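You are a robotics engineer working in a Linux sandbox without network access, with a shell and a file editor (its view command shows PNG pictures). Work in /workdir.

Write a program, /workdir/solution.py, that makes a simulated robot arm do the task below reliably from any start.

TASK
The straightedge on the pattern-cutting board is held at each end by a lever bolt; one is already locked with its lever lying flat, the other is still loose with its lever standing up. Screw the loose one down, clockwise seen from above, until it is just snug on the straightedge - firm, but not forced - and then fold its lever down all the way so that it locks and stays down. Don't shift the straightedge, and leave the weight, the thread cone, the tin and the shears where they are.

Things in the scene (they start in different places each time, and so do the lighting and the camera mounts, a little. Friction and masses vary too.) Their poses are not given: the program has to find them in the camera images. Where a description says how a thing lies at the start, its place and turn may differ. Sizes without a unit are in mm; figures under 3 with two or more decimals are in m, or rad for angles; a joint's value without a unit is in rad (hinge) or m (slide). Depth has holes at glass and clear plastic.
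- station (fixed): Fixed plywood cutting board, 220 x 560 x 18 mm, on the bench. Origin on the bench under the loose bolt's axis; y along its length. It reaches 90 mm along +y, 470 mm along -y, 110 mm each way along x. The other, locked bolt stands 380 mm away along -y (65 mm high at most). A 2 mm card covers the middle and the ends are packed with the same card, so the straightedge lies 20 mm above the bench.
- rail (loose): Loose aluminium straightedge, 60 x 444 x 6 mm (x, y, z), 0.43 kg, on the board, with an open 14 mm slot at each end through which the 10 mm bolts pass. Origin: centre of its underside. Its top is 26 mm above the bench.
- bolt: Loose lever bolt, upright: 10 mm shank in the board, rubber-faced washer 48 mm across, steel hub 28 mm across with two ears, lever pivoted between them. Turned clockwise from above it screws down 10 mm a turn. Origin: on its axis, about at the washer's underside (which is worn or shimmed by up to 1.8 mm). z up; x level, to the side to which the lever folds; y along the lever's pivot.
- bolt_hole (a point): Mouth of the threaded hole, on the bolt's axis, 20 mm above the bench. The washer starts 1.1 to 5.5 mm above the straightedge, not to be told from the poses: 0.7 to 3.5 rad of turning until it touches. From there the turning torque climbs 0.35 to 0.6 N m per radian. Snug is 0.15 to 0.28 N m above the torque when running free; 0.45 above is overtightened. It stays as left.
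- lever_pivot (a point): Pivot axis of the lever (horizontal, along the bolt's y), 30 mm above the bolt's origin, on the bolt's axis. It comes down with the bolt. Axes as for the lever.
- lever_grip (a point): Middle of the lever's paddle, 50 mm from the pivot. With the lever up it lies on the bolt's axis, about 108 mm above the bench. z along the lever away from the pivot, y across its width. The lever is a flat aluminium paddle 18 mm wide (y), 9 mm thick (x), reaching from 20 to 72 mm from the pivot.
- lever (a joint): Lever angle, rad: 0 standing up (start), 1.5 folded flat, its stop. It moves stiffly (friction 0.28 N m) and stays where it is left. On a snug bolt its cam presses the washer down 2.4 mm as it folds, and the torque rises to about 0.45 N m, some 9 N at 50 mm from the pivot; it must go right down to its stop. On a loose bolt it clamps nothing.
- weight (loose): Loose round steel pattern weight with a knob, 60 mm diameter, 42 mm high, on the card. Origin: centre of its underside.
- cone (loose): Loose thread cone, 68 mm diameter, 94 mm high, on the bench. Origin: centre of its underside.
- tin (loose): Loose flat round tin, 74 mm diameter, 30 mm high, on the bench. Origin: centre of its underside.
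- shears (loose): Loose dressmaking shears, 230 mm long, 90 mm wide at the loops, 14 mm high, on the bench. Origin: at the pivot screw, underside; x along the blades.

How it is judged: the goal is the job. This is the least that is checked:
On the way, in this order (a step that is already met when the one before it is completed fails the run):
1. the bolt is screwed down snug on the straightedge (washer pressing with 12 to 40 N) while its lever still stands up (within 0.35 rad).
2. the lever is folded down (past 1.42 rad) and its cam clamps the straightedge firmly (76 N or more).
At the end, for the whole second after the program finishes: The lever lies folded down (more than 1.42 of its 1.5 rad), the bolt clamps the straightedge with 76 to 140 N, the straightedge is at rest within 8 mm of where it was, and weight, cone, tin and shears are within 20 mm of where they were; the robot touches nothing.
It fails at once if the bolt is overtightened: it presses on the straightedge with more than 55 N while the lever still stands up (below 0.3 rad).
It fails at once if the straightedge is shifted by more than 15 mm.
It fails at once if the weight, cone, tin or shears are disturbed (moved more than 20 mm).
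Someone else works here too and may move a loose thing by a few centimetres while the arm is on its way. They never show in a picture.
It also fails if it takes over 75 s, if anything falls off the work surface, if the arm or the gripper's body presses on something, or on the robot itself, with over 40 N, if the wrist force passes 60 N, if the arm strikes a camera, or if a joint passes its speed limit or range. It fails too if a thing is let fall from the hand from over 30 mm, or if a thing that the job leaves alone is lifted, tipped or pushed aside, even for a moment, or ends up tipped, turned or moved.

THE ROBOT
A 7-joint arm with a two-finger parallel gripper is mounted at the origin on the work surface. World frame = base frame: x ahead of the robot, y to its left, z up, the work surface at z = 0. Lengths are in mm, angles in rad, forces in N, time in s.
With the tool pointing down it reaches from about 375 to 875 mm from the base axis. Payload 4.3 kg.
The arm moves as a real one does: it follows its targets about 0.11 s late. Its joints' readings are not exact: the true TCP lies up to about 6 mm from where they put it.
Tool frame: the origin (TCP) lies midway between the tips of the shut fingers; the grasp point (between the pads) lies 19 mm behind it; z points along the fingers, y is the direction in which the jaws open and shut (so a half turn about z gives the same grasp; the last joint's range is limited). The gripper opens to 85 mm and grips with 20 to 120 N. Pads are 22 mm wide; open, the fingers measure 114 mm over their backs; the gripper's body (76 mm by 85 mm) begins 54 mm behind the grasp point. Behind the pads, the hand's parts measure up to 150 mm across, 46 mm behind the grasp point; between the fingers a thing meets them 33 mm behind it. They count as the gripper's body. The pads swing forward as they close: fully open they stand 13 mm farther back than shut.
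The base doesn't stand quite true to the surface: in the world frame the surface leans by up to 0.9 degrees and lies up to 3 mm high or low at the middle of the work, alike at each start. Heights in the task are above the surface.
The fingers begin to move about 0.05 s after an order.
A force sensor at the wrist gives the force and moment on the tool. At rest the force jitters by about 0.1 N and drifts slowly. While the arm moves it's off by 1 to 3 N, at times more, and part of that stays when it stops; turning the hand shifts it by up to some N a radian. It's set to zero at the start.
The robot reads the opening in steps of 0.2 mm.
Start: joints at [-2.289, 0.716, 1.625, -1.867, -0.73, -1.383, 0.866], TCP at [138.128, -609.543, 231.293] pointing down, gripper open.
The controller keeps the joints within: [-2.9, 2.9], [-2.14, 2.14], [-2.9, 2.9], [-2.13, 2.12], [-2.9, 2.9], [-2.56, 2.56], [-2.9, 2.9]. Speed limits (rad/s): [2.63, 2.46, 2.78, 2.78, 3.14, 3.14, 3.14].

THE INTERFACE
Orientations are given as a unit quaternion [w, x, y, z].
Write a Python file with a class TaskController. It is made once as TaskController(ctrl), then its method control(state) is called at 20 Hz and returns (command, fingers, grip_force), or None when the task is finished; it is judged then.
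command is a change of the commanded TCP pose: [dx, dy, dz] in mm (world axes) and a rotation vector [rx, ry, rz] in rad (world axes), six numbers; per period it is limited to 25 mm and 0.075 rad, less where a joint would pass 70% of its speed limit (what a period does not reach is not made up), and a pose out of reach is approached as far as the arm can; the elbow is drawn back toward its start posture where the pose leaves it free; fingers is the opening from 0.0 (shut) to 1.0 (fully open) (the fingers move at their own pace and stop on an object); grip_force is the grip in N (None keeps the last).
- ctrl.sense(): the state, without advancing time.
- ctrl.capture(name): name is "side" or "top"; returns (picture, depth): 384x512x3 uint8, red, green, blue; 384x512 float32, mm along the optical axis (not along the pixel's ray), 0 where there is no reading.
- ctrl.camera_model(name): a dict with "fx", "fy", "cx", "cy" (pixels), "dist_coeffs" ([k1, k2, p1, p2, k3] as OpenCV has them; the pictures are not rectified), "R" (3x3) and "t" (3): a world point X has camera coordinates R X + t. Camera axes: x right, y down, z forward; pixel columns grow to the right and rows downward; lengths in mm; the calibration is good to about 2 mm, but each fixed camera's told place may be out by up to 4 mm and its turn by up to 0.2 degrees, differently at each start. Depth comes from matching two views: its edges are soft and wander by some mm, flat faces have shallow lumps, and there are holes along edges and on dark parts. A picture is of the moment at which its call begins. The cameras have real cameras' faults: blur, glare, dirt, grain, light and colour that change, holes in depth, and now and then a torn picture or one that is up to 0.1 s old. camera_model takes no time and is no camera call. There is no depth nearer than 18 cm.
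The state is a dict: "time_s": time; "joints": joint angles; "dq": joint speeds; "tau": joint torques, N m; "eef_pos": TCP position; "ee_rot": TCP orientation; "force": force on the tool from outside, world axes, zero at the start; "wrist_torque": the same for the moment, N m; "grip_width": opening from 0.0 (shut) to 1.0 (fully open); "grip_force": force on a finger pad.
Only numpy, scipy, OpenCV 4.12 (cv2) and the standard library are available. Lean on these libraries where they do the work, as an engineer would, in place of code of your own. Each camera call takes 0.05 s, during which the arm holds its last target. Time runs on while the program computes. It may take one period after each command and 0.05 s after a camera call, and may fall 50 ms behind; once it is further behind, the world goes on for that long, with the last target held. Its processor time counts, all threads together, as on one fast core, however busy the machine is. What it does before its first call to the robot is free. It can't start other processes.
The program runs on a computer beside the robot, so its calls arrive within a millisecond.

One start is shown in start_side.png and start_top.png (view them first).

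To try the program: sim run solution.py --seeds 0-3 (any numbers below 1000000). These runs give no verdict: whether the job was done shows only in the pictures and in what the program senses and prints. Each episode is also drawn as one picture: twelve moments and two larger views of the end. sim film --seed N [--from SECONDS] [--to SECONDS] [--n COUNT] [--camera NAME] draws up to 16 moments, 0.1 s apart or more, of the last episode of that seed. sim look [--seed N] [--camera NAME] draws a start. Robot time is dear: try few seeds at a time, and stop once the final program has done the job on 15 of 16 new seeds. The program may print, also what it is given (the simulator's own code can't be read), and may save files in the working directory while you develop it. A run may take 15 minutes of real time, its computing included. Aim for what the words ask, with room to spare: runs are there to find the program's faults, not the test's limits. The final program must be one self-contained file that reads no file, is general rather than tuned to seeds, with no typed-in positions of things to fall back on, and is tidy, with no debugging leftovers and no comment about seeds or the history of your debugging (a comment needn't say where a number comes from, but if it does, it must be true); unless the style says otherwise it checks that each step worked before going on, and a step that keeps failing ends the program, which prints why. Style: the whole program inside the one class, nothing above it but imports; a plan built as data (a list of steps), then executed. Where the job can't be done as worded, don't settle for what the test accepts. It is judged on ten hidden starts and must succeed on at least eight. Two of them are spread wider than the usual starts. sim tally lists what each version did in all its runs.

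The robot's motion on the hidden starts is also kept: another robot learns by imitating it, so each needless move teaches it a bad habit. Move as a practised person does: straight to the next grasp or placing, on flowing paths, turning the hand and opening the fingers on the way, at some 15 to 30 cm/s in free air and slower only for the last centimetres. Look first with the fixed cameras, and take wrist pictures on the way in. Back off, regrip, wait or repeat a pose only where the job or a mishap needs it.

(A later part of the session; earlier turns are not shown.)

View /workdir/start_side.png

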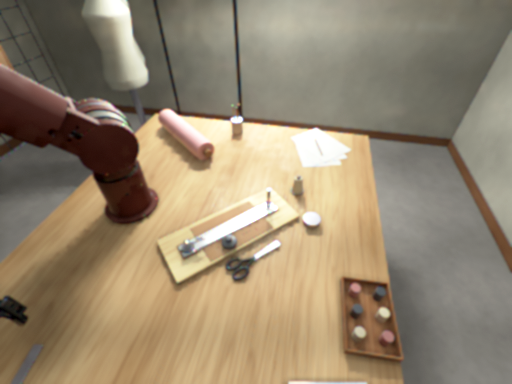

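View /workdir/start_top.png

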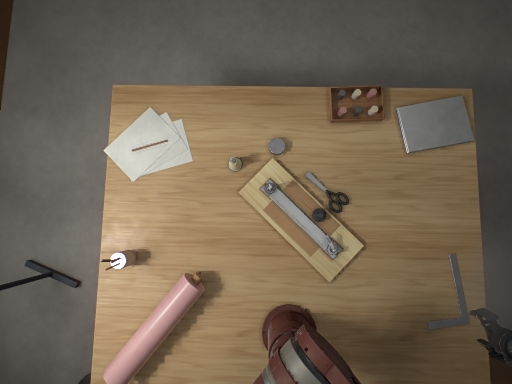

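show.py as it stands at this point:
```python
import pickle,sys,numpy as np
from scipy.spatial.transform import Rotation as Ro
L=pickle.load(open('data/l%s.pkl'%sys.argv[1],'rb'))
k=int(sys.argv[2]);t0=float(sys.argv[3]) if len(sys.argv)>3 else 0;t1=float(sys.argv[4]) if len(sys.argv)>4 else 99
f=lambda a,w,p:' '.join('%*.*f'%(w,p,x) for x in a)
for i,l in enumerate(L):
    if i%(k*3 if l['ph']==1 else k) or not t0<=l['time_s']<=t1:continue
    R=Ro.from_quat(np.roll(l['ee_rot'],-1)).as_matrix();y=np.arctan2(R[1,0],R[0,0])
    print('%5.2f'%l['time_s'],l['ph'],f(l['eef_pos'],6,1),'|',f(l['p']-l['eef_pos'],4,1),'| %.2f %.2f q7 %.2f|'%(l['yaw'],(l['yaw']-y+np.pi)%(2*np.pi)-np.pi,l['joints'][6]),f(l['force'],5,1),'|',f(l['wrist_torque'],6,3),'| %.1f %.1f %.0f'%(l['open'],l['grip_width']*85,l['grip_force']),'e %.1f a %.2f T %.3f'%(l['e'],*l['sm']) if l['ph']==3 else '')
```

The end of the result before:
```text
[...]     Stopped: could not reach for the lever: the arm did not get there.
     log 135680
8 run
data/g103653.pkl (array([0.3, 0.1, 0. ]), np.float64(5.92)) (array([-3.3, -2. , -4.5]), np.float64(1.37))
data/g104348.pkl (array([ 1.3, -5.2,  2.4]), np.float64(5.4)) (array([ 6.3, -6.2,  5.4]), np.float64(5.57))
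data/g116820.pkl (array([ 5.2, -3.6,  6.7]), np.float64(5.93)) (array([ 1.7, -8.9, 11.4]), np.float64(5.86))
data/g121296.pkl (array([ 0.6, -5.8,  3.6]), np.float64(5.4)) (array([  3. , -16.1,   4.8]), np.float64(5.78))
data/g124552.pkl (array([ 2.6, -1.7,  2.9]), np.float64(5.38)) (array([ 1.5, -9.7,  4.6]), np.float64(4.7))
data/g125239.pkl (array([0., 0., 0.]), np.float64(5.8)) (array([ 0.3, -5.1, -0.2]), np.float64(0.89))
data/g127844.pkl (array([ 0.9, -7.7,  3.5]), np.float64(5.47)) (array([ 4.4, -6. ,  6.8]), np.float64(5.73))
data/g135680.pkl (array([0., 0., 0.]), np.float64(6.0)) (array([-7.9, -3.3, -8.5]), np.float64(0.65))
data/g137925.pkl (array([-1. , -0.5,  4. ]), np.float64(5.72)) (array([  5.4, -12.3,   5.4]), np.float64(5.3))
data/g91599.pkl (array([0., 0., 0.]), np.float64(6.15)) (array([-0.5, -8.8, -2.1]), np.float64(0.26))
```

```bash
cd /workdir; cat > k.py <<'E'
import pickle,glob,numpy as np
from scipy.spatial.transform import Rotation as Ro
from scipy.optimize import least_squares
np.set_printoptions(precision=2,suppress=True,linewidth=170)
for k in (135680,91599,104348):
    L=pickle.load(open(f'data/l{k}.pkl','rb'));print(k)
    for l in L[:190:6]:
        p=l['eef_pos'];print('%.1f r %.0f D %.2f'%(l['time_s'],np.hypot(*p[:2]),l['yaw']-np.arctan2(l['p'][1],l['p'][0])),l['joints'],l['p']-p)
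A=[l for f in glob.glob('data/l*.pkl') for l in pickle.load(open(f,'rb'))[::5]]
Q=np.array([l['joints'] for l in A]);P=np.array([l['eef_pos'] for l in A]);R=Ro.from_quat(np.roll([l['ee_rot'] for l in A],-1,1))
import itertools
for s in itertools.product((1,-1),repeat=6):
  for ax in ('y','x'):
    r=Ro.identity(len(Q));Rs=[]
    for i in range(7):
        r=r*Ro.from_euler('z' if i%2==0 else ax,(Q[:,i]*((1,)+s)[i])[:,None]);Rs.append(r.as_matrix())
    d=r.inv()*R;e=(d*d.mean().inv()).magnitude().max()
    if e<.1:
        print(s,ax,e,d.mean().as_rotvec())
        M=np.concatenate(Rs,2).reshape(-1,21);x=np.linalg.lstsq(M,P.ravel(),rcond=1e-6)[0];print(x.reshape(7,3),abs(M@x-P.ravel()).max())
E
python3 k.py; python3 show.py 104348 1 6.3 9.6
```

```text
135680
0.0 r 625 D 0.00 [-2.29  0.72  1.62 -1.87 -0.73 -1.38  0.87] [0. 0. 0.]
0.7 r 625 D 0.03 [-2.29  0.72  1.62 -1.87 -0.73 -1.38  0.86] [ 5.36  2.26 -0.65]
1.0 r 623 D 0.21 [-2.27  0.73  1.66 -1.88 -0.74 -1.39  0.76] [17.98 11.14 -4.4 ]
1.3 r 612 D 0.52 [-2.2   0.77  1.73 -1.93 -0.77 -1.42  0.53] [19.62 14.5  -4.04]
1.6 r 600 D 0.83 [-2.12  0.81  1.8  -1.97 -0.79 -1.45  0.27] [17.13 15.95 -3.81]
1.9 r 588 D 1.14 [-2.03  0.84  1.86 -2.02 -0.8  -1.47  0.01] [14.99 17.41 -3.71]
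2.2 r 576 D 1.45 [-1.94  0.87  1.91 -2.06 -0.81 -1.49 -0.26] [12.67 18.58 -3.64]
2.5 r 565 D 1.76 [-1.85  0.9   1.95 -2.09 -0.82 -1.5  -0.53] [10.21 19.4  -3.58]
2.8 r 554 D 2.07 [-1.75  0.77  1.84 -2.12 -0.73 -1.31 -0.94] [-0.13 10.79  2.26]
3.1 r 543 D 2.38 [-1.55  0.46  1.53 -2.12 -0.56 -1.07 -1.46] [ 7.25 26.33 -8.21]
3.4 r 530 D 2.69 [-1.32  0.38  1.32 -2.12 -0.46 -0.97 -1.89] [ 4.04 22.47 -3.18]
3.7 r 518 D 3.00 [-1.1   0.34  1.14 -2.12 -0.39 -0.91 -2.3 ] [ 1.31 21.71 -3.23]
4.0 r 506 D 3.31 [-0.87  0.31  0.98 -2.12 -0.34 -0.87 -2.68] [-0.93 20.96 -2.82]
4.3 r 509 D 3.62 [-0.79  0.33  1.04 -2.12 -0.39 -0.9  -2.89] [-18.45  18.63  -6.36]
4.6 r 535 D 3.93 [-0.94  0.53  1.54 -2.12 -0.61 -1.13 -2.9 ] [-56.49   3.08 -13.59]
4.9 r 546 D 4.23 [-0.96  0.98  1.97 -2.12 -0.85 -1.61 -2.9 ] [-72.27  -6.69 -26.56]
5.2 r 545 D 4.34 [-0.82  1.5   2.33 -2.12 -0.99 -2.21 -2.8 ] [-70.41 -15.09 -44.42]
5.5 r 544 D 4.34 [-0.68  1.83  2.56 -2.12 -1.09 -2.56 -2.75] [-68.03 -28.99 -30.91]
91599
0.0 r 625 D 0.00 [-2.29  0.72  1.62 -1.87 -0.73 -1.38  0.87] [0. 0. 0.]
0.7 r 625 D 0.02 [-2.29  0.72  1.62 -1.87 -0.73 -1.38  0.86] [ 6.46  1.9  -0.67]
1.0 r 626 D 0.20 [-2.25  0.73  1.65 -1.87 -0.75 -1.4   0.77] [22.24 10.9  -4.65]
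1.3 r 622 D 0.48 [-2.15  0.78  1.71 -1.9  -0.78 -1.43  0.55] [24.74 15.03 -4.1 ]
1.6 r 618 D 0.77 [-2.03  0.83  1.77 -1.92 -0.81 -1.47  0.3 ] [21.85 17.62 -3.92]
1.9 r 614 D 1.06 [-1.91  0.86  1.81 -1.94 -0.84 -1.5   0.05] [19.29 20.23 -3.86]
2.2 r 609 D 1.34 [-1.79  0.9   1.84 -1.96 -0.86 -1.52 -0.21] [16.42 22.44 -3.81]
2.5 r 605 D 1.63 [-1.66  0.92  1.86 -1.98 -0.87 -1.54 -0.48] [13.27 24.23 -3.77]
2.8 r 601 D 1.92 [-1.53  0.95  1.88 -2.   -0.88 -1.55 -0.75] [ 9.93 25.64 -3.76]
3.1 r 597 D 2.21 [-1.41  0.97  1.9  -2.02 -0.9  -1.56 -1.01] [ 6.47 26.54 -3.71]
3.4 r 593 D 2.50 [-1.28  0.99  1.91 -2.03 -0.9  -1.57 -1.29] [ 2.91 27.01 -3.69]
3.7 r 589 D 2.78 [-1.15  1.    1.92 -2.05 -0.91 -1.57 -1.56] [-0.63 27.   -3.66]
4.0 r 585 D 3.07 [-1.03  1.01  1.93 -2.07 -0.92 -1.58 -1.83] [-4.15 26.53 -3.64]
4.3 r 581 D 3.36 [-0.9   1.02  1.94 -2.08 -0.92 -1.58 -2.11] [-7.5  25.71 -3.62]
4.6 r 576 D 3.65 [-0.77  1.03  1.94 -2.1  -0.93 -1.58 -2.39] [-10.32  24.98  -3.55]
4.9 r 573 D 3.96 [-0.66  1.03  1.94 -2.12 -0.93 -1.57 -2.69] [-6.29 10.65 -5.13]
5.2 r 575 D 4.14 [-0.61  1.08  1.94 -2.12 -0.99 -1.64 -2.89] [ -9.91  11.62 -21.87]
5.5 r 577 D 4.15 [-0.5   1.59  2.27 -2.12 -1.17 -2.16 -2.85] [ -4.38  -5.59 -22.07]
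5.8 r 576 D 4.15 [-0.44  1.76  2.38 -2.12 -1.25 -2.34 -2.84] [  0.39 -12.51  -9.24]
104348
0.0 r 625 D 0.00 [-2.29  0.72  1.62 -1.87 -0.73 -1.38  0.87] [0. 0. 0.]
0.7 r 625 D 0.02 [-2.29  0.72  1.62 -1.87 -0.73 -1.38  0.86] [ 6.44  2.18 -0.75]
1.0 r 624 D 0.20 [-2.25  0.73  1.66 -1.88 -0.74 -1.4   0.77] [21.83 11.56 -4.72]
1.3 r 617 D 0.48 [-2.16  0.78  1.72 -1.91 -0.78 -1.43  0.56] [23.98 15.9  -4.35]
1.6 r 609 D 0.77 [-2.05  0.82  1.78 -1.95 -0.8  -1.45  0.31] [20.89 18.3  -4.14]
1.9 r 601 D 1.05 [-1.93  0.86  1.82 -1.98 -0.82 -1.48  0.07] [18.08 20.64 -4.1 ]
2.2 r 594 D 1.34 [-1.81  0.89  1.86 -2.01 -0.84 -1.5  -0.19] [15.01 22.56 -4.03]
2.5 r 586 D 1.63 [-1.69  0.91  1.89 -2.04 -0.85 -1.51 -0.44] [11.77 24.08 -3.99]
2.8 r 578 D 1.92 [-1.57  0.94  1.91 -2.07 -0.86 -1.52 -0.71] [ 8.37 25.1  -3.96]
3.1 r 571 D 2.20 [-1.45  0.95  1.93 -2.1  -0.87 -1.52 -0.97] [ 4.98 25.67 -3.87]
3.4 r 565 D 2.49 [-1.32  0.86  1.85 -2.12 -0.82 -1.37 -1.33] [-2.98 15.82 -0.98]
3.7 r 557 D 2.78 [-1.11  0.58  1.58 -2.12 -0.68 -1.13 -1.77] [-3.21 30.19 -7.82]
4.0 r 549 D 3.07 [-0.9   0.5   1.4  -2.12 -0.6  -1.02 -2.16] [-5.91 25.15 -3.87]
4.3 r 541 D 3.38 [-0.7   0.45  1.27 -2.12 -0.55 -0.95 -2.53] [-6.01 13.85 -3.77]
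4.6 r 539 D 3.60 [-0.56  0.44  1.15 -2.12 -0.53 -0.9  -2.84] [ -2.74  -1.59 -14.63]
4.9 r 543 D 3.63 [-0.47  0.51  1.04 -2.12 -0.6  -0.84 -2.9 ] [ -6.24  -5.34 -13.76]
5.2 r 541 D 3.63 [-0.41  0.54  0.94 -2.12 -0.63 -0.79 -2.9 ] [-4.18 -2.79 -1.45]
5.5 r 541 D 3.63 [-0.41  0.54  0.94 -2.13 -0.63 -0.78 -2.9 ] [-4.15 -3.86 -1.01]
5.8 r 541 D 3.63 [-0.41  0.54  0.94 -2.13 -0.63 -0.78 -2.9 ] [-4.34 -2.5  -0.78]
6.1 r 540 D 3.63 [-0.41  0.54  0.93 -2.13 -0.63 -0.78 -2.9 ] [-3.91 -2.18 -0.47]
6.4 r 539 D 3.62 [-0.39  0.54  0.92 -2.13 -0.62 -0.77 -2.9 ] [-6.76  2.9   0.45]
6.7 r 538 D 3.62 [-0.38  0.53  0.91 -2.13 -0.62 -0.77 -2.9 ] [-5.48  0.34  0.12]
7.0 r 538 D 3.61 [-0.38  0.53  0.91 -2.13 -0.62 -0.77 -2.9 ] [-5.92  0.71 -0.05]
7.3 r 536 D 3.48 [-0.36  0.53  0.89 -2.13 -0.61 -0.76 -2.83] [-3.35  1.43  1.31]
7.6 r 536 D 3.23 [-0.32  0.53  0.83 -2.11 -0.57 -0.76 -2.66] [-1.67  2.25  1.49]
7.9 r 536 D 2.97 [-0.27  0.52  0.76 -2.08 -0.54 -0.75 -2.44] [-1.21  2.53  1.84]
8.2 r 537 D 2.73 [-0.22  0.52  0.69 -2.06 -0.5  -0.73 -2.22] [-0.93  2.78  1.92]
8.5 r 537 D 2.59 [-0.19  0.52  0.64 -2.05 -0.47 -0.73 -2.08] [-0.53  2.86  1.49]
8.8 r 537 D 2.49 [-0.17  0.52  0.61 -2.04 -0.45 -0.72 -1.99] [-0.67  2.97  0.3 ]
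9.1 r 538 D 2.47 [-0.15  0.53  0.6  -2.03 -0.44 -0.72 -1.95] [-2.66  1.3  -0.3 ]
9.4 r 539 D 2.47 [-0.15  0.53  0.6  -2.03 -0.44 -0.72 -1.95] [-4.17 -1.06  1.53]
9.7 r 540 D 2.48 [-0.16  0.52  0.6  -2.03 -0.43 -0.72 -1.96] [-7.15 -5.92  0.6 ]
(1, 1, -1, 1, -1, 1) y 1.4160773229350594e-15 [-0.    0.    3.14]
[[ -0.    55.25 364.65]
 [  0.    55.25 246.06]
 [ -0.   -45.   246.05]
 [  0.   -45.   195.63]
 [ -0.   -34.6  195.63]
 [  0.   -34.6  186.43]
 [ -0.     0.   186.43]] 6.821210263296962e-13
 6.30 2  529.8  105.2   97.8 | -6.6  2.2  0.2 | 3.83 0.00 q7 -2.90|  -1.5   5.9   3.4 |  1.107  0.333 -0.026 | 22.4 24.3 3 
 6.35 2  529.3  105.4   97.6 | -6.8  2.8  0.4 | 3.83 0.01 q7 -2.90|  -1.2   6.6   2.7 |  1.199  0.244 -0.014 | 20.3 22.6 3 
 6.40 2  528.6  106.1   97.5 | -6.8  2.9  0.5 | 3.83 0.01 q7 -2.90|  -1.1   6.1   1.2 |  1.095  0.187 -0.002 | 18.2 20.4 3 
 6.45 2  528.0  107.1   97.6 | -6.5  2.5  0.4 | 3.83 0.01 q7 -2.90|  -1.0   5.0   0.5 |  0.952  0.163 -0.020 | 16.1 18.4 2 
 6.50 2  527.5  108.0   97.7 | -6.0  1.6  0.3 | 3.83 0.01 q7 -2.90|  -1.4   4.6  -1.0 |  0.840  0.227 -0.017 | 14.0 16.2 2 
 6.55 2  527.1  108.7   97.7 | -5.7  0.9  0.2 | 3.83 0.01 q7 -2.90|  -2.2   4.4  -2.5 |  0.852  0.361  0.007 | 11.9 14.2 2 
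 6.60 2  526.9  109.1   97.8 | -5.5  0.5  0.2 | 3.83 0.01 q7 -2.90|  -2.4   5.3  -3.6 |  1.017  0.437  0.005 | 10.6 12.0 3 
 6.65 2  526.9  109.4   97.8 | -5.4  0.2  0.1 | 3.83 0.01 q7 -2.90|  -1.7   5.5  -3.2 |  1.034  0.299 -0.005 | 10.5 10.7 3 
 6.70 2  526.9  109.4   97.8 | -5.5  0.3  0.1 | 3.83 0.01 q7 -2.90|  -1.6   5.6  -3.1 |  1.027  0.299  0.005 | 9.9 10.5 3 
 6.75 2  526.9  109.4   97.8 | -5.6  0.5  0.1 | 3.83 0.01 q7 -2.90|  -1.3   5.8  -3.1 |  1.080  0.269 -0.000 | 9.3 10.1 3 
 6.80 2  526.9  109.4   97.8 | -5.6  0.6  0.1 | 3.83 0.01 q7 -2.90|  -1.2   6.0  -3.7 |  1.150  0.256  0.009 | 8.7 9.4 3 
 6.85 2  527.0  109.5   97.8 | -5.7  0.6  0.0 | 3.83 0.01 q7 -2.90|  -2.0   7.6  -4.3 |  1.636  0.449 -0.004 | 8.1 9.0 12 
 6.90 2  527.1  109.7   97.8 | -5.8  0.7 -0.0 | 3.83 0.01 q7 -2.90|  -4.2   7.7  -1.7 |  1.803  1.058 -0.002 | 7.5 8.5 25 
 6.95 3  527.0  109.8   97.8 | -5.9  0.7 -0.1 | 3.82 0.00 q7 -2.90|  -4.7   7.2  -0.3 |  1.602  1.226 -0.029 | 0.0 8.5 34 e -0.0 a 0.00 T -0.005
 7.00 3  526.9  110.0   97.8 | -5.9  0.7 -0.1 | 3.82 -0.01 q7 -2.90|  -4.4   5.5   0.2 |  1.240  1.143 -0.036 | 0.0 8.5 34 e 0.0 a -0.00 T -0.030
 7.05 3  526.7  110.1   97.7 | -5.8  0.7  0.0 | 3.81 -0.01 q7 -2.89|  -3.0   4.9   6.5 |  0.965  0.783 -0.011 | 0.0 8.5 35 e 0.0 a -0.00 T -0.035
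 7.10 3  526.4  110.1   97.6 | -5.6  0.8  0.2 | 3.79 -0.02 q7 -2.89|  -0.7   4.4  16.4 |  0.872  0.237 -0.028 | 0.0 8.5 36 e -0.0 a 0.00 T -0.001
 7.15 3  526.2  110.2   97.5 | -5.3  0.9  0.4 | 3.77 -0.03 q7 -2.88|   1.4   3.1  23.6 |  0.631 -0.146 -0.026 | 0.0 8.5 37 e -0.0 a 0.01 T -0.002
 7.20 3  525.8  110.2   97.4 | -5.0  1.0  0.7 | 3.75 -0.04 q7 -2.86|   4.4   4.0  23.9 |  0.877 -0.750 -0.014 | 0.0 8.5 37 e -0.0 a 0.02 T 0.011
 7.25 3  525.2  110.1   97.3 | -4.3  1.1  1.0 | 3.72 -0.05 q7 -2.85|   7.1   4.0  22.6 |  0.755 -1.375 -0.014 | 0.0 8.5 37 e -0.0 a 0.04 T 0.024
 7.30 3  524.5  109.9   97.2 | -3.3  1.4  1.3 | 3.69 -0.06 q7 -2.83|  10.4   3.1  23.1 |  0.498 -2.205 -0.005 | 0.0 8.5 37 e -0.0 a 0.05 T 0.022
 7.35 3  524.0  109.7   97.2 | -2.6  1.8  1.5 | 3.66 -0.06 q7 -2.81|  10.8   2.8  13.8 |  0.403 -2.203  0.021 | 0.0 8.5 36 e -0.0 a 0.07 T 0.031
 7.40 3  523.9  109.6   97.2 | -2.2  1.9  1.6 | 3.62 -0.07 q7 -2.79|  12.5   3.2   4.3 |  0.489 -2.524  0.036 | 0.0 8.5 35 e -0.0 a 0.10 T 0.043
 7.45 3  524.0  109.6   97.2 | -2.0  2.0  1.5 | 3.58 -0.08 q7 -2.76|  12.0   2.5  -3.1 |  0.413 -2.503  0.050 | 0.0 8.5 34 e -0.0 a 0.13 T 0.043
 7.50 3  524.0  109.6   97.1 | -1.8  2.1  1.5 | 3.54 -0.09 q7 -2.73|  11.7   1.3  -4.7 |  0.348 -2.396  0.050 | 0.0 8.5 34 e 0.0 a 0.16 T 0.045
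 7.55 3  524.2  109.5   97.1 | -1.7  2.2  1.5 | 3.49 -0.09 q7 -2.69|  10.3   1.1  -1.2 |  0.303 -2.192  0.034 | 0.0 8.5 34 e 0.2 a 0.20 T 0.042
 7.60 3  524.5  109.4   96.9 | -1.7  2.3  1.5 | 3.45 -0.09 q7 -2.66|   8.8   1.1   3.0 |  0.291 -1.828  0.038 | 0.0 8.5 35 e 0.3 a 0.24 T 0.031
 7.65 3  524.7  109.4   96.8 | -1.7  2.3  1.6 | 3.40 -0.09 q7 -2.62|   8.0   1.7   5.7 |  0.332 -1.423  0.020 | 0.0 8.5 35 e 0.5 a 0.29 T 0.042
 7.70 3  524.9  109.3   96.7 | -1.6  2.4  1.6 | 3.36 -0.09 q7 -2.58|   7.1   2.0   7.6 |  0.339 -1.195  0.035 | 0.0 8.5 36 e 0.7 a 0.33 T 0.028
 7.75 3  525.0  109.2   96.7 | -1.6  2.5  1.7 | 3.31 -0.09 q7 -2.55|   6.6   0.9   6.4 |  0.255 -1.063  0.019 | 0.0 8.5 35 e 0.9 a 0.38 T 0.047
 7.80 3  525.1  109.2   96.6 | -1.4  2.5  1.8 | 3.27 -0.09 q7 -2.51|   6.0   0.4   4.6 |  0.138 -1.051  0.033 | 0.0 8.5 35 e 1.1 a 0.42 T 0.028
 7.85 3  525.1  109.1   96.5 | -1.3  2.5  1.8 | 3.22 -0.09 q7 -2.47|   6.0   0.1   3.3 |  0.081 -1.063  0.047 | 0.0 8.5 35 e 1.3 a 0.47 T 0.039
 7.90 3  525.1  109.1   96.5 | -1.2  2.5  1.8 | 3.18 -0.09 q7 -2.44|   6.0  -0.4   2.1 |  0.016 -1.082  0.054 | 0.0 8.5 35 e 1.5 a 0.51 T 0.050
 7.95 3  525.2  108.9   96.4 | -1.1  2.6  1.9 | 3.13 -0.09 q7 -2.40|   6.1  -1.0   1.2 | -0.011 -1.041  0.086 | 0.0 8.5 35 e 1.6 a 0.55 T 0.056
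 8.00 3  525.3  108.8   96.3 | -1.1  2.6  1.9 | 3.09 -0.09 q7 -2.36|   6.0  -0.8   0.2 |  0.022 -0.976  0.080 | 0.0 8.5 35 e 1.8 a 0.60 T 0.085
 8.05 3  525.4  108.7   96.3 | -1.0  2.6  1.8 | 3.04 -0.09 q7 -2.33|   5.5  -0.9   0.2 |  0.058 -0.868  0.115 | 0.0 8.5 35 e 1.9 a 0.64 T 0.078
 8.10 3  525.4  108.5   96.2 | -0.9  2.6  1.9 | 3.00 -0.09 q7 -2.29|   4.3  -1.4   1.3 |  0.112 -0.759  0.120 | 0.0 8.5 35 e 2.1 a 0.69 T 0.113
 8.15 3  525.5  108.4   96.1 | -0.9  2.7  1.9 | 2.96 -0.08 q7 -2.25|   3.9  -0.3   1.5 |  0.201 -0.599  0.142 | 0.0 8.5 35 e 2.2 a 0.73 T 0.120
 8.20 3  525.6  108.2   96.1 | -0.9  2.8  1.9 | 2.94 -0.07 q7 -2.22|   3.6  -0.1  -0.6 |  0.309 -0.481  0.145 | 0.0 8.5 34 e 2.3 a 0.78 T 0.144
 8.25 3  525.6  108.1   96.0 | -0.9  2.8  1.9 | 2.91 -0.06 q7 -2.19|   4.0   0.7  -3.9 |  0.392 -0.423  0.155 | 0.0 8.5 34 e 2.3 a 0.82 T 0.145
 8.30 3  525.6  108.0   96.0 | -0.8  2.9  1.9 | 2.88 -0.06 q7 -2.17|   3.0  -0.1  -5.2 |  0.370 -0.401  0.173 | 0.0 8.5 34 e 2.4 a 0.85 T 0.152
 8.35 3  525.6  108.0   96.0 | -0.7  2.8  1.8 | 2.86 -0.05 q7 -2.14|   3.3  -0.6  -6.1 |  0.254 -0.424  0.181 | 0.0 8.5 34 e 2.4 a 0.88 T 0.166
 8.40 3  525.6  107.9   96.0 | -0.6  2.8  1.7 | 2.84 -0.05 q7 -2.12|   3.3  -0.3  -8.9 |  0.174 -0.457  0.188 | 0.0 8.5 34 e 2.5 a 0.91 T 0.172
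 8.45 3  525.6  107.9   95.9 | -0.6  2.8  1.6 | 2.81 -0.05 q7 -2.10|   3.1  -0.3 -10.6 |  0.190 -0.446  0.203 | 0.0 8.5 34 e 2.5 a 0.94 T 0.175
 8.50 3  525.6  107.8   95.9 | -0.5  2.9  1.5 | 2.80 -0.04 q7 -2.08|   2.8   0.1 -12.6 |  0.295 -0.371  0.198 | 0.0 8.5 34 e 2.6 a 0.96 T 0.187
 8.55 3  525.7  107.7   95.9 | -0.5  2.9  1.3 | 2.78 -0.04 q7 -2.07|   2.4   0.4 -14.1 |  0.399 -0.277  0.199 | 0.0 8.3 34 e 2.6 a 0.98 T 0.180
 8.60 3  525.7  107.6   95.9 | -0.5  3.0  1.2 | 2.76 -0.04 q7 -2.05|   1.7   0.8 -16.3 |  0.473 -0.186  0.217 | 0.0 8.3 34 e 2.6 a 1.01 T 0.179
 8.65 3  525.7  107.6   95.9 | -0.5  3.0  1.0 | 2.74 -0.04 q7 -2.03|   2.0   0.7 -17.7 |  0.483 -0.108  0.224 | 0.0 8.3 34 e 2.6 a 1.02 T 0.194
 8.70 3  525.7  107.5   95.9 | -0.5  3.0  0.8 | 2.72 -0.04 q7 -2.02|   1.5   0.7 -18.9 |  0.485 -0.057  0.245 | 0.0 8.3 34 e 2.6 a 1.04 T 0.200
 8.75 3  525.8  107.4   95.9 | -0.5  3.1  0.6 | 2.71 -0.03 q7 -2.00|   1.0  -0.6 -18.9 |  0.138 -0.032  0.254 | 0.0 8.3 34 e 2.6 a 1.06 T 0.218
 8.80 3  525.9  107.5   96.0 | -0.7  3.0  0.3 | 2.70 -0.02 q7 -1.99|  -0.4  -2.2 -28.9 | -0.231  0.347  0.276 | 0.0 8.3 34 e 2.7 a 1.08 T 0.224
 8.85 3  526.2  107.8   96.0 | -0.9  2.6 -0.1 | 2.69 -0.02 q7 -1.98|  -2.1  -5.4 -29.9 | -0.947  0.591  0.288 | 0.0 8.3 34 e 2.7 a 1.10 T 0.224
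 8.90 3  526.5  108.1   96.0 | -1.3  2.1 -0.3 | 2.69 -0.02 q7 -1.97|  -5.0  -8.7 -27.9 | -1.680  1.219  0.300 | 0.0 8.3 35 e 2.7 a 1.11 T 0.224
 8.95 3  526.7  108.3   95.9 | -1.7  1.7 -0.5 | 2.68 -0.02 q7 -1.96|  -7.1  -9.2 -15.7 | -1.935  1.715  0.320 | 0.0 8.3 37 e 2.8 a 1.12 T 0.228
 9.00 3  526.8  108.2   95.7 | -2.0  1.6 -0.5 | 2.67 -0.01 q7 -1.96|  -7.5  -8.2  -1.4 | -1.733  2.015  0.329 | 0.0 8.3 39 e 2.8 a 1.13 T 0.263
 9.05 3  527.0  108.1   95.6 | -2.3  1.4 -0.4 | 2.67 -0.00 q7 -1.95|  -7.3  -8.7   2.1 | -1.761  1.841  0.312 | 0.0 8.3 39 e 2.8 a 1.14 T 0.297
 9.10 3  527.1  108.0   95.5 | -2.7  1.3 -0.3 | 2.67 -0.00 q7 -1.95|  -8.7  -7.8   7.4 | -1.615  2.203  0.332 | 0.0 8.3 40 e 2.8 a 1.14 T 0.284
 9.15 3  527.2  107.9   95.5 | -2.9  1.2 -0.2 | 2.67 0.00 q7 -1.95|  -9.3  -6.7  11.1 | -1.375  2.318  0.344 | 0.0 8.3 41 e 2.9 a 1.15 T 0.313
 9.20 3  527.2  108.0   95.5 | -3.2  1.0 -0.1 | 2.67 0.00 q7 -1.95|  -9.0  -7.7  13.1 | -1.583  2.268  0.335 | 0.0 8.3 41 e 2.9 a 1.15 T 0.332
 9.25 3  527.2  108.1   95.5 | -3.4  0.7  0.1 | 2.67 0.00 q7 -1.95|  -9.0  -8.4  13.8 | -1.752  2.260  0.329 | 0.0 8.3 42 e 2.9 a 1.15 T 0.325
 9.30 4  527.2  108.1   95.4 | -3.3  0.6  0.2 | 2.67 0.00 q7 -1.95|  -8.7  -9.1  14.7 | -1.887  2.215  0.340 | 14.0 8.3 42 
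 9.35 4  527.6  108.6   95.4 | -3.7 -0.1  0.7 | 2.67 0.00 q7 -1.95|   0.7   0.1  -0.3 | -0.005  0.006 -0.005 | 14.0 13.4 0 
 9.40 4  528.0  109.2   95.4 | -4.2 -1.1  1.5 | 2.67 0.00 q7 -1.95|   0.8  -0.4  -0.1 | -0.053  0.018 -0.009 | 14.0 14.0 0 
 9.45 4  527.9  109.5   95.4 | -4.0 -1.5  2.0 | 2.67 0.00 q7 -1.95|   0.6  -1.6  -0.3 | -0.285 -0.038 -0.005 | 14.0 14.0 1 
 9.50 4  527.7  109.7   95.6 | -3.8 -1.8  1.9 | 2.67 0.00 q7 -1.95|   0.1  -2.5  -1.3 | -0.417  0.031  0.008 | 14.0 14.0 1 
 9.55 4  527.6  109.9   96.0 | -4.4 -3.1  1.6 | 2.67 0.00 q7 -1.95|  -0.8  -2.7  -1.9 | -0.504  0.179  0.028 | 15.0 14.0 1 
 9.60 4  527.8  110.0   96.6 | -5.1 -4.4  1.5 | 2.67 0.00 q7 -1.95|  -0.0  -0.6  -0.4 | -0.112  0.070  0.002 | 15.9 14.9 0
```

```bash
cd /workdir; cat > tq.py <<'E'
import pickle,glob,sys,os,numpy as np
from scipy.spatial.transform import Rotation as Ro
np.set_printoptions(precision=3,suppress=True,linewidth=170)
for f in sorted(glob.glob('data/l*.pkl'),key=os.path.getmtime)[-int(sys.argv[1]):]:
    L=[l for l in pickle.load(open(f,'rb')) if l['ph']==3 and l['open']==0 and l['sm'][0]>.08]
    if not L: continue
    R=Ro.from_quat(np.roll([l['ee_rot'] for l in L],-1,1));F=R.inv().apply([l['force'] for l in L]);M=R.inv().apply([l['wrist_torque'] for l in L])
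    a=np.array([l['sm'][0] for l in L]);a=np.r_[a[1:],a[-1]];best=[]
    for a0 in np.arange(a[-1]-.9,a[-1]-.1,.01):
        A=np.c_[np.ones(len(a)),np.maximum(a-a0,0),F/1000];x=np.linalg.lstsq(A,-M[:,2],rcond=None)[0];best.append((np.std(A@x+M[:,2]),a0,x))
    s,a0,x=min(best,key=lambda b:b[0])
    print(f,'res %.4f'%s,x,'e %.1f'%L[-1]['e'],'a0 %.2f rise %.3f'%(a0,x[1]*(a[-1]-a0)),'tilt',R[-1].apply([0,0,1])[:2],'F',abs(F).max(0).round())
E
python3 tq.py 20
cat > emu.py <<'E'
import pickle,glob,numpy as np
from scipy.spatial.transform import Rotation as Ro
np.set_printoptions(precision=2,suppress=True,linewidth=170)
S=[1,1,1,-1,1,-1,1];O=np.array([[0,55.25,364.65],[0,55.25,246.06],[0,-45,246.05],[0,-45,195.63],[0,-34.6,195.63],[0,-34.6,186.43],[0,0,186.43]])/1000
def fk(q):
    R=np.eye(3);p=np.zeros(3);ax=[];ps=[];off=[[0,.1105,.36465],[0,0,.49211],[0,-.09,0],[0,0,.39126],[0,-.0692,0],[0,0,.37286],[0,0,0]]
    for i in range(7):
        c,s=np.cos(q[i]*S[i]),np.sin(q[i]*S[i])
        ax.append(R[:,2 if i%2==0 else 1]*S[i]);ps.append(p)
        R=R@(np.array([[c,-s,0],[s,c,0],[0,0,1]]) if i%2==0 else np.array([[c,0,s],[0,1,0],[-s,0,c]]));p=p+R@off[i]
    ax=np.array(ax);return p,R@np.diag([-1,-1,1]),np.r_[np.cross(ax,p-np.array(ps)).T,ax.T]
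q0=np.array([-2.289,0.716,1.625,-1.867,-0.73,-1.383,0.866])
def step(q,p,y,k):
    Rt=np.array([[np.cos(y),np.sin(y),0],[np.sin(y),-np.cos(y),0],[0,0,-1]])
    for it in range(3):
        pp,R,J=fk(q);e=np.r_[p/1000-pp,Ro.from_matrix(Rt@R.T).as_rotvec()];Ji=np.linalg.pinv(J)
        d=Ji@e+(it==0)*k*(np.eye(7)-Ji@J)@(q0-q)
        if q[3]+d[3]<-2.125:
            d4=-2.125-q[3];e=e-J[:,3]*d4;J[:,3]=0;d=np.linalg.pinv(J)@e;d[3]=d4
        q=q+d
    return q
if __name__=='__main__':
  for f in ('116820','137925','127844','124552','121296'):
    L=[l for l in pickle.load(open(f'data/l{f}.pkl','rb')) if l['ph']==1];print(f,L[-1]['joints'])
    for k in (0,.005,.02,.05):
        q=q0
        for l in L:q=step(q,l['p'],l['yaw'],k)
        print('  ',k,q)
E
python3 emu.py
```

```text
data/l137925.pkl res 0.0072 [0.031 0.505 1.496 1.495 1.282] e -0.3 a0 1.63 rise 0.232 tilt [ 0.    -0.004] F [ 8. 11. 10.]
data/l116820.pkl res 0.0112 [ 0.033  0.394  2.459 -4.906  0.889] e 1.9 a0 3.25 rise 0.224 tilt [-0.002 -0.   ] F [ 8.  9. 23.]
data/l124552.pkl res 0.0067 [ 0.046  0.619  0.633  0.275 -0.647] e 0.5 a0 1.15 rise 0.223 tilt [ 0.    -0.001] F [3. 4. 9.]
data/l127844.pkl res 0.0103 [ 0.022  0.512 -0.718  7.067 -0.001] e -4.8 a0 1.61 rise 0.282 tilt [-0.002  0.   ] F [ 8. 11. 36.]
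data/l104348.pkl res 0.0079 [ 0.037  0.367  1.944 -3.407 -0.087] e 2.9 a0 0.49 rise 0.242 tilt [-0.007 -0.003] F [12. 12. 30.]
data/l121296.pkl res 0.0069 [0.032 0.561 0.707 4.165 1.011] e -2.1 a0 1.69 rise 0.236 tilt [-0.001 -0.   ] F [ 5.  6. 19.]
116820 [-0.75  0.94  1.6  -2.11 -1.   -1.28  0.07]
   0 [-0.79  1.08  1.74 -2.12 -1.07 -1.45  0.13]
   0.005 [-0.79  1.07  1.73 -2.12 -1.06 -1.44  0.13]
   0.02 [-0.78  1.05  1.71 -2.12 -1.06 -1.42  0.12]
   0.05 [-0.78  1.05  1.71 -2.12 -1.05 -1.41  0.12]
137925 [-0.5   1.24  1.71 -1.73 -1.22 -1.66 -2.87]
   0 [-0.51  1.35  1.84 -1.73 -1.31 -1.79 -2.85]
   0.005 [-0.51  1.3   1.79 -1.73 -1.27 -1.73 -2.86]
   0.02 [-0.5   1.25  1.72 -1.73 -1.23 -1.66 -2.87]
   0.05 [-0.5   1.23  1.7  -1.73 -1.21 -1.64 -2.88]
127844 [-0.78  0.74  1.36 -2.12 -0.87 -1.04 -2.82]
   0 [-0.71  1.94  2.54 -2.12 -1.39 -2.57 -2.55]
   0.005 [-0.71  1.94  2.54 -2.12 -1.39 -2.57 -2.55]
   0.02 [-0.71  1.94  2.54 -2.12 -1.39 -2.57 -2.55]
   0.05 [-0.71  1.94  2.54 -2.12 -1.39 -2.57 -2.55]
124552 [-0.71  1.09  1.72 -2.07 -1.08 -1.47 -2.44]
   0 [-0.72  1.34  1.94 -2.07 -1.18 -1.77 -2.37]
   0.005 [-0.72  1.3   1.91 -2.07 -1.17 -1.72 -2.38]
   0.02 [-0.72  1.24  1.86 -2.07 -1.14 -1.65 -2.39]
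   0.05 [-0.72  1.2   1.83 -2.07 -1.13 -1.61 -2.4 ]
121296 [-0.67  1.07  1.74 -2.11 -1.06 -1.45 -2.38]
   0 [-0.68  1.34  1.96 -2.12 -1.16 -1.77 -2.3 ]
   0.005 [-0.68  1.3   1.93 -2.12 -1.15 -1.72 -2.31]
   0.02 [-0.69  1.23  1.88 -2.12 -1.12 -1.64 -2.32]
   0.05 [-0.69  1.2   1.85 -2.12 -1.11 -1.6  -2.33]
```

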